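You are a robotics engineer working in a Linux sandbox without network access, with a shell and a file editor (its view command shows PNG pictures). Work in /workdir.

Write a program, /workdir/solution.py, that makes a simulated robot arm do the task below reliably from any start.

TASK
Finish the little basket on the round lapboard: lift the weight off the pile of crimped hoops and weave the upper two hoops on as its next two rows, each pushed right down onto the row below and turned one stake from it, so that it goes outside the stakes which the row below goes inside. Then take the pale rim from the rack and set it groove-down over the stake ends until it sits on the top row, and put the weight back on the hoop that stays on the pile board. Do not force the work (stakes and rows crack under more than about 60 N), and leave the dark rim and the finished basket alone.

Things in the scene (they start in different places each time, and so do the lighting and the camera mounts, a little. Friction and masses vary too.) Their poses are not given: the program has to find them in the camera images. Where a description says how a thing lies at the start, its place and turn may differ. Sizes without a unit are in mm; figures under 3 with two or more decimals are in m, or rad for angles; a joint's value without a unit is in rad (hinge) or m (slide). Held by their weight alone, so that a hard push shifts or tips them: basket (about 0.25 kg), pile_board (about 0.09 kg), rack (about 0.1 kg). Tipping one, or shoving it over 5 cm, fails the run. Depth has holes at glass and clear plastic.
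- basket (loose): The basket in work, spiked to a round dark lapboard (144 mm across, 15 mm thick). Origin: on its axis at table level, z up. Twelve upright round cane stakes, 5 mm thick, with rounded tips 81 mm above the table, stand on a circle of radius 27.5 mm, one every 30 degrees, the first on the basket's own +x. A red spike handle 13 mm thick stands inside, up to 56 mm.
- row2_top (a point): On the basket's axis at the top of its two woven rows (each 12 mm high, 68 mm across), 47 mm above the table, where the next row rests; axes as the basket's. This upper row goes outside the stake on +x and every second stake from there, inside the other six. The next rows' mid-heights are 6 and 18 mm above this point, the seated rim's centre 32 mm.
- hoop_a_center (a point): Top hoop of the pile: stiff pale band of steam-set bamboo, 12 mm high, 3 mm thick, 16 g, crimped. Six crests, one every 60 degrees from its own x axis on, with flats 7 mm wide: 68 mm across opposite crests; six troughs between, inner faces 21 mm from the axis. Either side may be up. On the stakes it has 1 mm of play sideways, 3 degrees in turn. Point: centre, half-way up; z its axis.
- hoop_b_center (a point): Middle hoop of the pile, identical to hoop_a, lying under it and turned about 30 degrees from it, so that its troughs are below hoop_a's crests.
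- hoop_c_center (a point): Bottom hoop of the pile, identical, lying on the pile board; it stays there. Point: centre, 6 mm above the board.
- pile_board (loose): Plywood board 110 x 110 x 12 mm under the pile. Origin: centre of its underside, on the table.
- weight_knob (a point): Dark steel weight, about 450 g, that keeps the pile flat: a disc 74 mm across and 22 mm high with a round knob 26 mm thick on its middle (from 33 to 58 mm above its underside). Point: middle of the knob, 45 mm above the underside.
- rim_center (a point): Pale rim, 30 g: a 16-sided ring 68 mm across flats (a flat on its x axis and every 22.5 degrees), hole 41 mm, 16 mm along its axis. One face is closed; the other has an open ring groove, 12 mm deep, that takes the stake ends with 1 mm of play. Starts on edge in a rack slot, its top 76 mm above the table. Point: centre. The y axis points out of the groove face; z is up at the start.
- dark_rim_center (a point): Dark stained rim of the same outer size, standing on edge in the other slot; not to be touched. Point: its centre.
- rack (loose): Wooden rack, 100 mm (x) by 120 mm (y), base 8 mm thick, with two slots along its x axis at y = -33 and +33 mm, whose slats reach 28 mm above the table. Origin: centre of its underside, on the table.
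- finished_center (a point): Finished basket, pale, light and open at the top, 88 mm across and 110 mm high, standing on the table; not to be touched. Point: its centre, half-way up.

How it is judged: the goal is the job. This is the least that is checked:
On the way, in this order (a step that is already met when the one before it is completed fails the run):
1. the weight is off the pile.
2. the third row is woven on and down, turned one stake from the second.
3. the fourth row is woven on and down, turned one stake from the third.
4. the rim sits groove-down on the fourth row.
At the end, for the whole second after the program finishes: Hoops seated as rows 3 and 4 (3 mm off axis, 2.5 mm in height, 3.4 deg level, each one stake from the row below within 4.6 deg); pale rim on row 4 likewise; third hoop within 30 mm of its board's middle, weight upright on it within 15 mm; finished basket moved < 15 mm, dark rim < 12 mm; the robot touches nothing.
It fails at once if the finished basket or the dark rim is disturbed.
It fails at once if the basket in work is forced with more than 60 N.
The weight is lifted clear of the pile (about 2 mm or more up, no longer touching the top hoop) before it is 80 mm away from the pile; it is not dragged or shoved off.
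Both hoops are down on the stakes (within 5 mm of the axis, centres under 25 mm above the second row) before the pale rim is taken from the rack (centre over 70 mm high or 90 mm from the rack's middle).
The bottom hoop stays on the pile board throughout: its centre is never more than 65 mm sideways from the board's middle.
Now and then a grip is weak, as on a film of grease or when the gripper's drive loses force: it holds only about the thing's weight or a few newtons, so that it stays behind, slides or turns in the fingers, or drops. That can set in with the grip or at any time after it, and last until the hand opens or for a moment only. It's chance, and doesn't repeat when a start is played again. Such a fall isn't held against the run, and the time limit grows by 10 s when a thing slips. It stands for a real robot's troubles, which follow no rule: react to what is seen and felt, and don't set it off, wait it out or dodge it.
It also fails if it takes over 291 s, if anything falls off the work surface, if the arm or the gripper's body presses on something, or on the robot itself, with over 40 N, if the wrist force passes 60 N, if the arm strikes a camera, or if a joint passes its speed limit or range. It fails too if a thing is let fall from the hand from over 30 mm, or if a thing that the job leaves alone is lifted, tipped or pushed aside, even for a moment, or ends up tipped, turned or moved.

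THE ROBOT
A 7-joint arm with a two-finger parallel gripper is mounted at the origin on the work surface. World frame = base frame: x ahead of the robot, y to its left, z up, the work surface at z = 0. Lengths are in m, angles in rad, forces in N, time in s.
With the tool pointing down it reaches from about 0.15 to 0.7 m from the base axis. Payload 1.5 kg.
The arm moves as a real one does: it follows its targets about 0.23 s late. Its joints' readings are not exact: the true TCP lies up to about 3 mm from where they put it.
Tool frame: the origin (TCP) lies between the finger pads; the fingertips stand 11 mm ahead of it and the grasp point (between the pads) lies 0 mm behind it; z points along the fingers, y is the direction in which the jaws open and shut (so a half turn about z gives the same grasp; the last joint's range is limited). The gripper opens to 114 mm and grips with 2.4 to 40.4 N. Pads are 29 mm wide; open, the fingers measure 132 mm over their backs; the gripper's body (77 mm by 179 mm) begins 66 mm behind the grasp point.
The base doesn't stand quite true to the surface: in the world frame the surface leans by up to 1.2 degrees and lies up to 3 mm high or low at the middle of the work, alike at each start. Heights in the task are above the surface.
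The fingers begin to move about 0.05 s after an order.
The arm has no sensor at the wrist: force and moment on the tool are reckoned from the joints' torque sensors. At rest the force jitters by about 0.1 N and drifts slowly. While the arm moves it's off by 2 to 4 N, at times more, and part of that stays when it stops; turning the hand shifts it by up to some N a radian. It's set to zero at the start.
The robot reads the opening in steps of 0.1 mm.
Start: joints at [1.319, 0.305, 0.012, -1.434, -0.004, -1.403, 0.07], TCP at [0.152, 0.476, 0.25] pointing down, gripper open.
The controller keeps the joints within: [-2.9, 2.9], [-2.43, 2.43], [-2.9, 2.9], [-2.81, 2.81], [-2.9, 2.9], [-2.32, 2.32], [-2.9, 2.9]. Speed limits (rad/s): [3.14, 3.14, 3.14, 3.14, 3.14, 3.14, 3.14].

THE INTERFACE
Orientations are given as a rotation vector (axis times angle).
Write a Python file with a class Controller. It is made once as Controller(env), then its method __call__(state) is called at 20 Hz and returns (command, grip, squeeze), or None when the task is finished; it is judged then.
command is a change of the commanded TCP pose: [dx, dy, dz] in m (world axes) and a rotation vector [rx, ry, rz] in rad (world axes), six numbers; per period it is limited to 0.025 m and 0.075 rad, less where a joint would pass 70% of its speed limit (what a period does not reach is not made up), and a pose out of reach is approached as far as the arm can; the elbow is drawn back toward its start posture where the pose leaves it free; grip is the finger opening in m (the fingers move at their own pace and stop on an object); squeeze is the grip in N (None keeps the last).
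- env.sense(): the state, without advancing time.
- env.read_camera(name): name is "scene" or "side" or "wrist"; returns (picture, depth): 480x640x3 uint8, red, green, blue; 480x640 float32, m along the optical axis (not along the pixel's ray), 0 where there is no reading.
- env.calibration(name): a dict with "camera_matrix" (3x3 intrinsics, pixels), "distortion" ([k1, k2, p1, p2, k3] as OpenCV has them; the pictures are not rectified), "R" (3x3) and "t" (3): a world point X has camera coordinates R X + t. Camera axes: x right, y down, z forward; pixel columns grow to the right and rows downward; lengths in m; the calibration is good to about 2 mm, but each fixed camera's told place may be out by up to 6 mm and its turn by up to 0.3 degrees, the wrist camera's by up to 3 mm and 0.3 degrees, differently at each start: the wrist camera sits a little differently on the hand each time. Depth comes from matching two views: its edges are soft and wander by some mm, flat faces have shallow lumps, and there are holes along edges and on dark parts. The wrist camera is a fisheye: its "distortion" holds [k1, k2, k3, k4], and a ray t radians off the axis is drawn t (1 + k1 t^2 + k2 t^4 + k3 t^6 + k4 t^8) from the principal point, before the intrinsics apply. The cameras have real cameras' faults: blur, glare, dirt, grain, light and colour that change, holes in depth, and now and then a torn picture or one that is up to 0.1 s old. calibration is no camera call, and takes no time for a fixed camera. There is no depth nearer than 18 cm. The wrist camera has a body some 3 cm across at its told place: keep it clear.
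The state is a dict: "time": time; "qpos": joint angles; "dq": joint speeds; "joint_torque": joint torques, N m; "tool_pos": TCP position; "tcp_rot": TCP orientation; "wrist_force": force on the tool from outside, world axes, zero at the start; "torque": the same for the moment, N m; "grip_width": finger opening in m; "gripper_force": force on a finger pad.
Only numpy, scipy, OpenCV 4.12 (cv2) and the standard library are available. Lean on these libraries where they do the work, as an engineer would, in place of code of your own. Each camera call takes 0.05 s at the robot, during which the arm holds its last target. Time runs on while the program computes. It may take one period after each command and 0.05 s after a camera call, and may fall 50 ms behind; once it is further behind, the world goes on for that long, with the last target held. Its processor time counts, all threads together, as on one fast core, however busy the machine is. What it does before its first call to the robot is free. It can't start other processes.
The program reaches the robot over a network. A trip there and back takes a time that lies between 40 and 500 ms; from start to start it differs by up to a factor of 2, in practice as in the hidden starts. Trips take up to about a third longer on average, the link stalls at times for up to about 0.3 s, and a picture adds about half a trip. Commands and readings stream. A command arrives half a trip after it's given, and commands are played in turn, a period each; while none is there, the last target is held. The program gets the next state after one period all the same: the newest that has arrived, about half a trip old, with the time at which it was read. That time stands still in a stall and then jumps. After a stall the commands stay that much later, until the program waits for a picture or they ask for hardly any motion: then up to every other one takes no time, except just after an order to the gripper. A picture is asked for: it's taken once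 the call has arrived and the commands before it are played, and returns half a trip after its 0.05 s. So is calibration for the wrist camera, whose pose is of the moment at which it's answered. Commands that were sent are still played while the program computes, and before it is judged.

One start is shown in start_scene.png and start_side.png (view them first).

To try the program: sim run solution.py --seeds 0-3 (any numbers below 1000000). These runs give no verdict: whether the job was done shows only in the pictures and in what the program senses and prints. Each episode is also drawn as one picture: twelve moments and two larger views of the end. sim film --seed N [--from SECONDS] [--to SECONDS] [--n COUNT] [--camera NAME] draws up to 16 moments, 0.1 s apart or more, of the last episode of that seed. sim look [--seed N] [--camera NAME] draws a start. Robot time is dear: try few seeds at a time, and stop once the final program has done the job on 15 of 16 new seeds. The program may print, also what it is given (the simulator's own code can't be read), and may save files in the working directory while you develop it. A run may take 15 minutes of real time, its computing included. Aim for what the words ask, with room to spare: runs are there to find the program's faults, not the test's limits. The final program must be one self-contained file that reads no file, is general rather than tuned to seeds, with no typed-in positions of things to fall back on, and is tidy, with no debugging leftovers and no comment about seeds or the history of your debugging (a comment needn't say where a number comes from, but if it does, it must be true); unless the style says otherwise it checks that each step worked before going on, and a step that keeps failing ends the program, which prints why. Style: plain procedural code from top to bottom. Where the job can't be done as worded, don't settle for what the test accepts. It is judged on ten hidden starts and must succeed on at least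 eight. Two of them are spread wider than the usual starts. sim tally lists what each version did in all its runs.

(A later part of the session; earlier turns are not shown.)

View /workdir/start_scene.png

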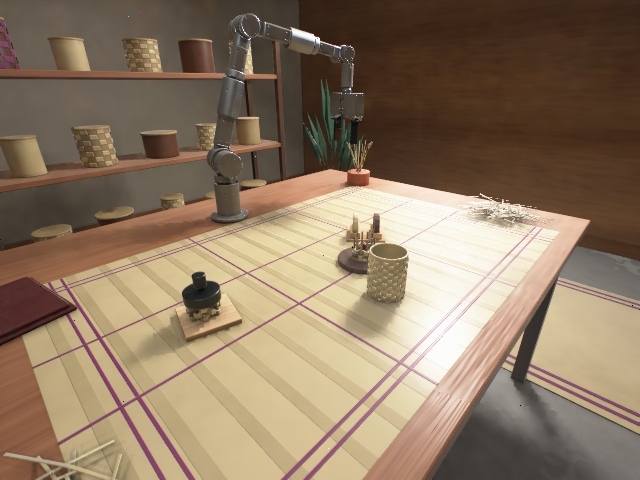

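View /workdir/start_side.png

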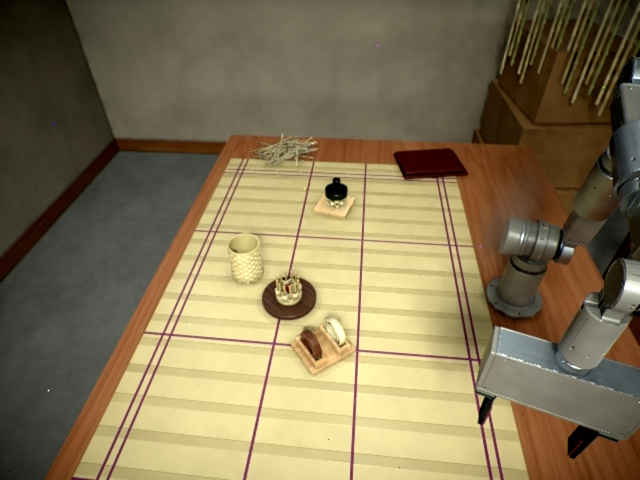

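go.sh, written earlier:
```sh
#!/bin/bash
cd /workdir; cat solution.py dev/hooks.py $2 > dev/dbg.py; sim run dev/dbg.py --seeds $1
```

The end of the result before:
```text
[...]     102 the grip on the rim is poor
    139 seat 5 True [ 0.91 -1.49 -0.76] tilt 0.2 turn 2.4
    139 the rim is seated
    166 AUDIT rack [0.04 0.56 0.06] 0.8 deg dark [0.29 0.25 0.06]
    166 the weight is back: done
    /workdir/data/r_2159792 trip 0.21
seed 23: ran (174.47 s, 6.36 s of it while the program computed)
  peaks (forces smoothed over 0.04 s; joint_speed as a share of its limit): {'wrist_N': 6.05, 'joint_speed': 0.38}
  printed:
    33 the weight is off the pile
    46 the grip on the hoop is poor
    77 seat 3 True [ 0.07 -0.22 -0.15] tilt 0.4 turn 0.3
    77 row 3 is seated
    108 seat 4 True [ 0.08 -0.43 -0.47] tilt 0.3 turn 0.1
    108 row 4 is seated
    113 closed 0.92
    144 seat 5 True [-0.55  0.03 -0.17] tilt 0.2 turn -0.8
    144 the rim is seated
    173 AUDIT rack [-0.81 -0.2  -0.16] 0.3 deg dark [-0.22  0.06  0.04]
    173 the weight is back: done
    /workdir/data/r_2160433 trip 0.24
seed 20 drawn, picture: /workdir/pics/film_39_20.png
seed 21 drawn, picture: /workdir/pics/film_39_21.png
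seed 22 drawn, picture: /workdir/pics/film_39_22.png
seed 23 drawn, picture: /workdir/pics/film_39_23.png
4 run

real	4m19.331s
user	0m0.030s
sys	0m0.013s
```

```bash
cd /workdir; grep -B3 -A3 -E "share 0.2[0-9]" data/r_*.txt | grep -E "held|##" | cut -c1-140 | head
cat > dev/inj2.py <<'E'

import random as _rd
_R=_rd.Random(_tm.time_ns()); _W=[None]; _LEFT={}; _T=[0,None]
_pu=pick_up
def pick_up(bot,world,thing,pose,held):
    r=yield from _pu(bot,world,thing,pose,held); _W[0]=(world,pose); return r
_C2=Controller
class Controller(_C2):
    def __init__(s,env): _C2.__init__(s,env); _LEFT.update(hoop=_R.uniform(.012,.05),rim=_R.uniform(.012,.05),weight=_R.uniform(.003,.03))
    def __call__(s,state):
        r=_C2.__call__(s,state); th=s.bot.thing
        if r is None or th is None: _W[0]=None; _T[0]=0; return r
        if _W[0] and th.name in _LEFT:
            w,p0=_W[0]
            go=apart(s.bot.goal,p0)>_LEFT['weight']+.01 if th is WEIGHT else apart(s.bot.goal,w.things['basket'].pose)<_LEFT[th.name]
            if go: print('INJECT',th.name,round(_LEFT.pop(th.name),3)); _T[0]=7
        if _T[0]>0: _T[0]-=1; r=(r[0],th.width+.004,r[2])
        return r
E
time dev/go.sh 24-27 dev/inj2.py
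```

```text
data/r_2068132.txt-  52.1 [14] held hoop [0.15 0.05 2.5 ] z[ 0. -0. -1.] h-150.0 share 0.74
data/r_2068132.txt-  55.9 ## INJECT hoop [ 0.49 -0.12  0.11]
data/r_2068132.txt:  56.5 [15] held hoop None share 0.21
data/r_2068132.txt:  57.0 [16] held hoop None share 0.23
data/r_2068132.txt-  57.5 ## the hoop slipped out of the hand
seed 24: ran (93.17 s, 4.97 s of it while the program computed)
  peaks (forces smoothed over 0.04 s; joint_speed as a share of its limit): {'wrist_N': 6.53, 'joint_speed': 0.27}
  printed:
    19 INJECT weight 0.026
    19 the weight slipped out of the hand
    42 the weight is off the pile
    91 giving up: the hoop cannot be found
    /workdir/data/r_2180080 trip 0.18
seed 25: ran (55.29 s, 2.58 s of it while the program computed)
  peaks (forces smoothed over 0.04 s; joint_speed as a share of its limit): {'wrist_N': 4.03, 'joint_speed': 0.38}
  printed:
    20 INJECT weight 0.026
    20 the weight slipped out of the hand
    48 the weight is off the pile
    53 giving up: there is no way to grip the hoop as it lies
    /workdir/data/r_2172630 trip 0.21
seed 26: ran (259.64 s, 10.99 s of it while the program computed)
  peaks (forces smoothed over 0.04 s; joint_speed as a share of its limit): {'wrist_N': 6.7, 'joint_speed': 0.41}
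  printed:
    19 INJECT weight 0.008
    20 the weight slipped out of the hand
    43 the weight is off the pile
    58 INJECT hoop 0.037
    58 the hoop slipped out of the hand
    87 seat 3 True [-0.1   0.13 -0.37] tilt 0.4 turn -0.1
    87 row 3 is seated
    115 seat 4 True [ 0.52 -0.29 -0.54] tilt 0.5 turn 0.2
    115 row 4 is seated
    121 closed -0.64
    141 INJECT rim 0.042
    142 the rim slipped out of the hand
    153 closed 0.89
    162 laying the rim down: the hand has no room to set it down
    177 closed 0.84
    205 closed 1.02
    235 seat 5 True [ 0.66  0.08 -0.53] tilt 0.4 turn 4.6
    235 the rim is seated
    258 the weight is back: done
    /workdir/data/r_2201451 trip 0.24
seed 27: ran (77.98 s, 3.57 s of it while the program computed)
  peaks (forces smoothed over 0.04 s; joint_speed as a share of its limit): {'wrist_N': 4.77, 'joint_speed': 0.34}
  printed:
    21 INJECT weight 0.004
    21 the weight slipped out of the hand
    48 the weight is off the pile
    69 INJECT hoop 0.021
    70 the hoop slipped out of the hand
    76 seat 3 False [-32.7   19.2  -13.38] tilt 39.8 turn 4.8
    76 giving up: there is no way to grip the hoop as it lies
    /workdir/data/r_2176185 trip 0.18
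seed 24 drawn, picture: /workdir/pics/film_43_24.png
seed 25 drawn, picture: /workdir/pics/film_43_25.png
seed 26 drawn, picture: /workdir/pics/film_43_26.png
seed 27 drawn, picture: /workdir/pics/film_43_27.png
4 run

real	6m40.645s
user	0m0.042s
sys	0m0.020s
```

```bash
cd /workdir; for r in 2180080 2172630 2176185; do echo $r; grep -E "rec|##" data/r_$r.txt | tail -12 | cut -c1-130; done; sed -n '/INJECT rim/,/laying/p' data/r_2201451.txt | cut -c1-140
python3 - <<'E'
import subprocess,glob,cv2,numpy as np,re
rows=[]
for r in ('2180080','2172630','2176185'):
    n=len(glob.glob(f'data/r_{r}/*.pkl')); ids=[n-1]
    if r=='2180080': ids=[int(re.search(r'\[(\d+)\] rec hoop',open(f'data/r_{r}.txt').read()).group(1))]
    subprocess.run(['python3','dev/sv.py',r,'6' if r!='2176185' else str(n-2),str(ids[0]),f'{ids[0]}d']); rows.append(cv2.imread('m.png'))
cv2.imwrite('m.png',np.vstack(rows))
E
```

View /workdir/m.png

```text
2180080
  33.1 [9] rec weight 3 [ 353.7  -267.35   52.2 ] z[ 0.   -0.02  1.  ] h-120.9 (1131, 1315) 8741
  36.9 [10] rec weight 3 [ 304.34 -260.48   56.06] z[-0.01 -0.    1.  ] h-120.0 (1085, 1264) 8596
  42.0 [11] rec weight 1 [ 304.9  -260.18   40.13] z[-0.   -0.01  1.  ] h-120.0 (1138, 1386) 14182
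  42.0 ## the weight is off the pile
  43.7 [12] rec hoop 3 None (440, 1081) 5985
  45.8 [13] rec hoop 9 None (833, 1339) 6183
  50.8 [15] rec hoop 9 None (849, 1329) 6136
  54.2 [16] rec hoop 9 None (0, 14) 278
  83.8 [25] rec hoop 18 None (248, 1460) 54764
  88.3 [26] rec hoop 18 None (269, 1437) 44532
  91.2 [27] rec hoop 18 None (261, 1473) 54577
  91.2 ## giving up: the hoop cannot be found
2172630
  19.6 ## INJECT weight 0.026
  20.3 ## the weight slipped out of the hand
  24.8 [6] rec weight 1 None (889, 1206) 16597
  27.3 [7] rec weight 24 [ 409.97 -405.11   44.06] z[-0.16 -0.12  0.98] h-92.7 (1141, 1374) 12449
  31.5 [8] rec weight 1 [ 409.92 -405.07   44.23] z[-0.15 -0.12  0.98] h-92.7 (1175, 1384) 14784
  36.8 [9] rec weight 3 [ 410.54 -404.98   57.08] z[-0.15 -0.12  0.98] h-92.7 (1258, 1496) 8627
  42.3 [10] rec weight 3 [ 383.97 -427.54   50.83] z[ 0.03 -0.08  1.  ] h-150.0 (1052, 1245) 6228
  48.0 [11] rec weight 1 [ 384.64 -428.34   38.03] z[-0.01 -0.01  1.  ] h-150.0 (1123, 1380) 18443
  48.0 ## the weight is off the pile
  51.2 [12] rec hoop 3 None (414, 1168) 6103
  53.4 [13] rec hoop 9 [ 471.31 -349.2    25.21] z[-0.24 -0.36  0.9 ] h-161.4 (900, 1295) 5199
  53.4 ## giving up: there is no way to grip the hoop as it lies
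2176185
  43.4 [10] rec weight 3 [ 354.53 -331.22   55.31] z[-0.   -0.01  1.  ] h-120.0 (1241, 1443) 7232
  48.1 [11] rec weight 1 [ 355.1  -331.76   39.07] z[ 0.   -0.01  1.  ] h-120.0 (1158, 1419) 14585
  48.1 ## the weight is off the pile
  51.0 [12] rec hoop 3 None (530, 1481) 5687
  53.0 [13] rec hoop 9 [ 479.   -161.09   16.89] z[0.23 0.42 0.88] h177.3 (894, 1199) 5217
  57.0 [14] rec hoop 1 [ 478.33 -160.86   16.82] z[0.22 0.42 0.88] h-2.2 (782, 1168) 5015
  68.8 ## INJECT hoop 0.021
  69.5 ## the hoop slipped out of the hand
  74.2 [17] rec hoop 3 None (0, 0) 3952
  76.1 [18] rec hoop 9 [543.65  61.66  37.16] z[-0.64  0.03  0.77] h-148.3 (1277, 1488) 4696
  76.1 ## seat 3 False [-32.7   19.2  -13.38] tilt 39.8 turn 4.8
  76.1 ## giving up: there is no way to grip the hoop as it lies
 141.4 ## INJECT rim 0.042
 142.2 ## the rim slipped out of the hand
 144.3    settle 0 1.8s [ 0.14 -0.09  0.87] F [ 0.2  3.5 -1.9] q [-0.57  0.35  0.21 -1.91  0.81 -1.16 -2.13] w 90.0 0
 149.3    settle 0 2.3s [-0.23  0.05 -0.88] F [ 0.9  2.  -0.6] q [ 0.17  0.15 -0.04 -1.9   0.02 -1.09  0.06] w 113.9 0
 149.8 [37] basket True [445.89  34.72  -1.29] z[-0.   -0.01  1.  ] h15.7 (300, 400)
 149.8 [37] rec rim 2 None (0, 0) 3684
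 152.4    settle 0 1.8s [-0.25  0.   -0.84] F [ 1.  -0.5 -0.6] q [-0.    0.28 -0.13 -2.05  0.06 -0.82  0.02] w 113.9 0
 152.8 [38] rec rim 12 [427.35 -80.15   5.72] z[-0.    0.02 -1.  ] h-31.9 (1165, 1328) 5355
 152.8 ## closed 0.89
 156.7    settle 0 1.6s [ 0.37 -0.04  0.89] F [ 0.7  1.1 -1.4] q [-0.47  0.63  0.02 -1.61  0.45 -1.33  0.68] w 90.0 0
 157.1 [39] rec rim 1 [427.6  -80.32   5.41] z[-0.    0.01 -1.  ] h-166.4 (1251, 1432) 7696
 159.8    settle 1 1.5s [-0.36  0.24 -0.87] F [ 0.4  2.1 -1.5] q [-0.5   0.65  0.12 -1.7   0.42 -1.19  0.7 ] w 90.0 0
 162.1    settle 0 1.0s [-0.12  0.09 -0.05] F [ 2.1  1.1 -1.2] q [-0.52  0.63  0.14 -1.7   0.41 -1.21  0.72] w 67.6 25
 162.5 [40] held rim [10.29  0.14  8.27] z[ 0.54 -0.    0.84] h90.0 share 0.77
 162.5 ## laying the rim down: the hand has no room to set it down
```

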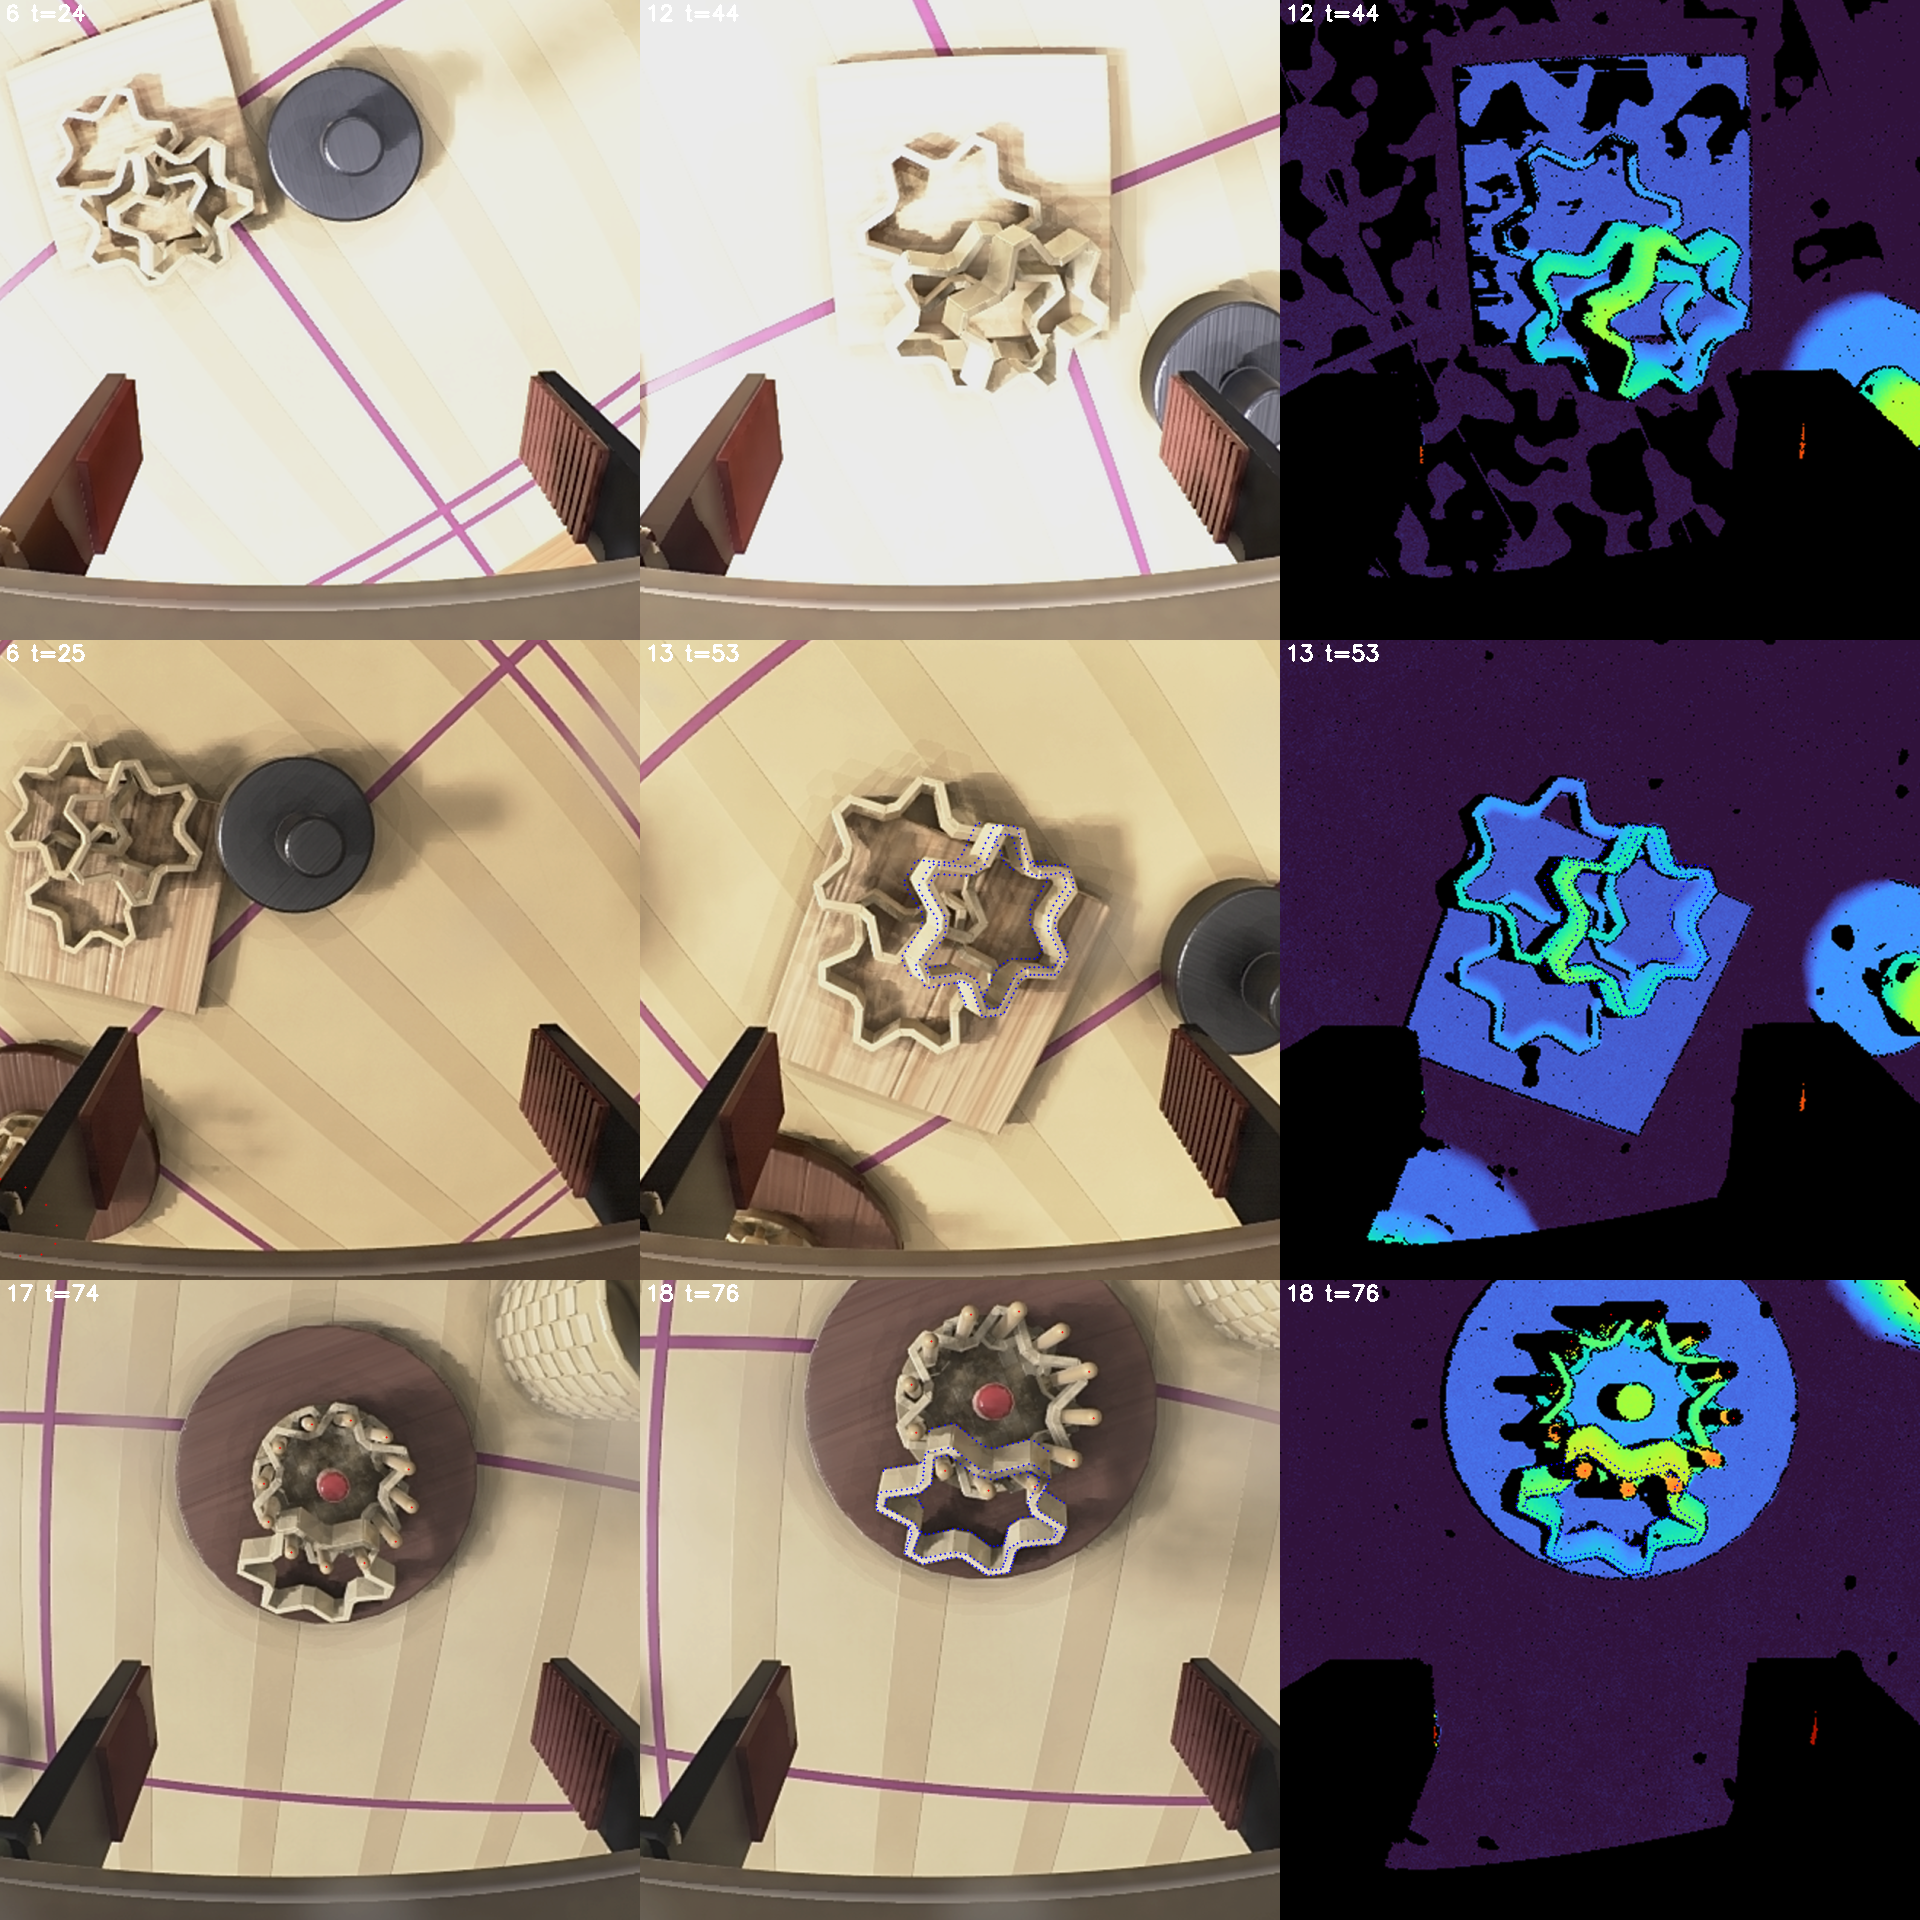

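```bash
cd /workdir; python3 - <<'E'
import pickle,glob,numpy as np,re
ng=0
for f in sorted(glob.glob('data/r_*/log.pk')):
    L=pickle.load(open(f,'rb')); txt=open(f[:-7]+'.txt').read(); inj=[float(x) for x in re.findall(r'([\d.]+) ## INJECT',txt)]
    t=np.array([l[0]['time'] for l in L]); F=np.array([l[0]['gripper_force'] for l in L]); w=np.array([l[0]['grip_width'] for l in L]); o=np.array([l[2] for l in L])
    c=(abs(o-.062)<1e-6)|(abs(o-.02)<1e-6); e=np.flatnonzero(np.diff(c.astype(int)))
    for a,b in zip(e[::2],e[1::2]):
        ng+=1; i=np.arange(a+18,b); 
        if not len(i): continue
        full=40 if o[a+1]<.03 else 20; weak=(F[i]<.9*full)&np.array([all(not(-.2<x-k<9) for k in inj) for x in t[i]])
        if weak.any(): j=i[weak]; print(f[7:14],'wt' if full==40 else 'h/r','t=%.0f held %.1f onset %.1f dur %.1f minF %.1f'%(t[a],t[b]-t[a],t[j[0]]-t[a],t[j[-1]]-t[j[0]],F[j].min()),'w %.1f'%(w[b]*1e3))
print(ng)
E
grep -c "slipped" data/r_*.txt | tr '\n' ' '; grep -h -B2 "poor" data/r_*.txt | grep held | cut -c1-90
```

```text
1994848 h/r t=62 held 4.0 onset 0.9 dur 3.0 minF 4.5 w 67.9
1994848 h/r t=76 held 3.9 onset 2.4 dur 1.5 minF 2.2 w 67.9
1994848 h/r t=88 held 14.4 onset 4.6 dur 0.1 minF 1.2 w 67.5
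2039457 h/r t=92 held 17.7 onset 1.4 dur 16.3 minF 17.1 w 67.8
2043141 h/r t=39 held 4.2 onset 0.9 dur 3.3 minF 2.2 w 67.9
2043304 h/r t=108 held 4.0 onset 0.9 dur 3.1 minF 3.7 w 67.9
2159260 wt t=17 held 4.3 onset 1.1 dur 0.5 minF 33.7 w 25.2
2159260 h/r t=49 held 14.9 onset 3.8 dur 11.1 minF 6.9 w 67.8
2159792 wt t=16 held 10.3 onset 6.4 dur 0.0 minF 28.3 w 25.2
2159792 h/r t=97 held 4.3 onset 0.9 dur 3.4 minF 10.8 w 67.8
2160215 h/r t=104 held 4.3 onset 0.9 dur 3.3 minF 8.7 w 67.9
2160433 h/r t=42 held 4.1 onset 1.1 dur 3.0 minF 1.0 w 67.7
2176185 h/r t=60 held 9.8 onset 3.1 dur 0.1 minF 1.1 w 63.2
142
data/r_1986471.txt:0 data/r_1994848.txt:0 data/r_2004817.txt:0 data/r_2039457.txt:0 data/r_2043141.txt:0 data/r_2043304.txt:0 data/r_2045274.txt:0 data/r_2058344.txt:1 data/r_2068132.txt:3 data/r_2069736.txt:2 data/r_2072356.txt:3 data/r_2104386.txt:2 data/r_2105717.txt:3 data/r_2108677.txt:3 data/r_2113213.txt:3 data/r_2159260.txt:0 data/r_2159792.txt:0 data/r_2160215.txt:0 data/r_2160433.txt:0 data/r_2172630.txt:1 data/r_2176185.txt:2 data/r_2180080.txt:1 data/r_2201451.txt:3   64.8 [17] held hoop [ 0.2  -0.03  1.69] z[ 0.  0. -1.] h-90.0 share 0.77
  78.0 [20] held hoop [ 1.11 -0.03  2.68] z[ 0.01  0.   -1.  ] h-90.0 share 0.76
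  42.0 [10] held hoop [-0.12 -0.01  2.56] z[ 0.01 -0.   -1.  ] h90.0 share 0.75
  19.7 [5] held weight [ 0.   -0.09  3.02] z[ 0. -0. -1.] h30.0 share 0.94
 110.8 [29] held rim [1.12 0.04 7.04] z[ 0.9   0.   -0.44] h90.0 share 0.59
  34.0 [9] held weight [-5.84  0.09  8.55] z[ 0.01 -0.   -1.  ] h90.0 share 0.92
  19.4 [5] held weight [ 0.32 -0.16  2.26] z[-0.01  0.   -1.  ] h90.0 share 0.99
 100.0 [26] held rim [4.62 0.01 8.38] z[ 0.72  0.   -0.7 ] h90.0 share 0.71
 106.6 [26] held rim [-0.22  0.15  5.43] z[ 0.95  0.   -0.31] h90.0 share 0.63
  45.0 [10] held hoop [ 0.15  0.12 14.83] z[ 0.01 -0.   -1.  ] h90.0 share 0.77
```

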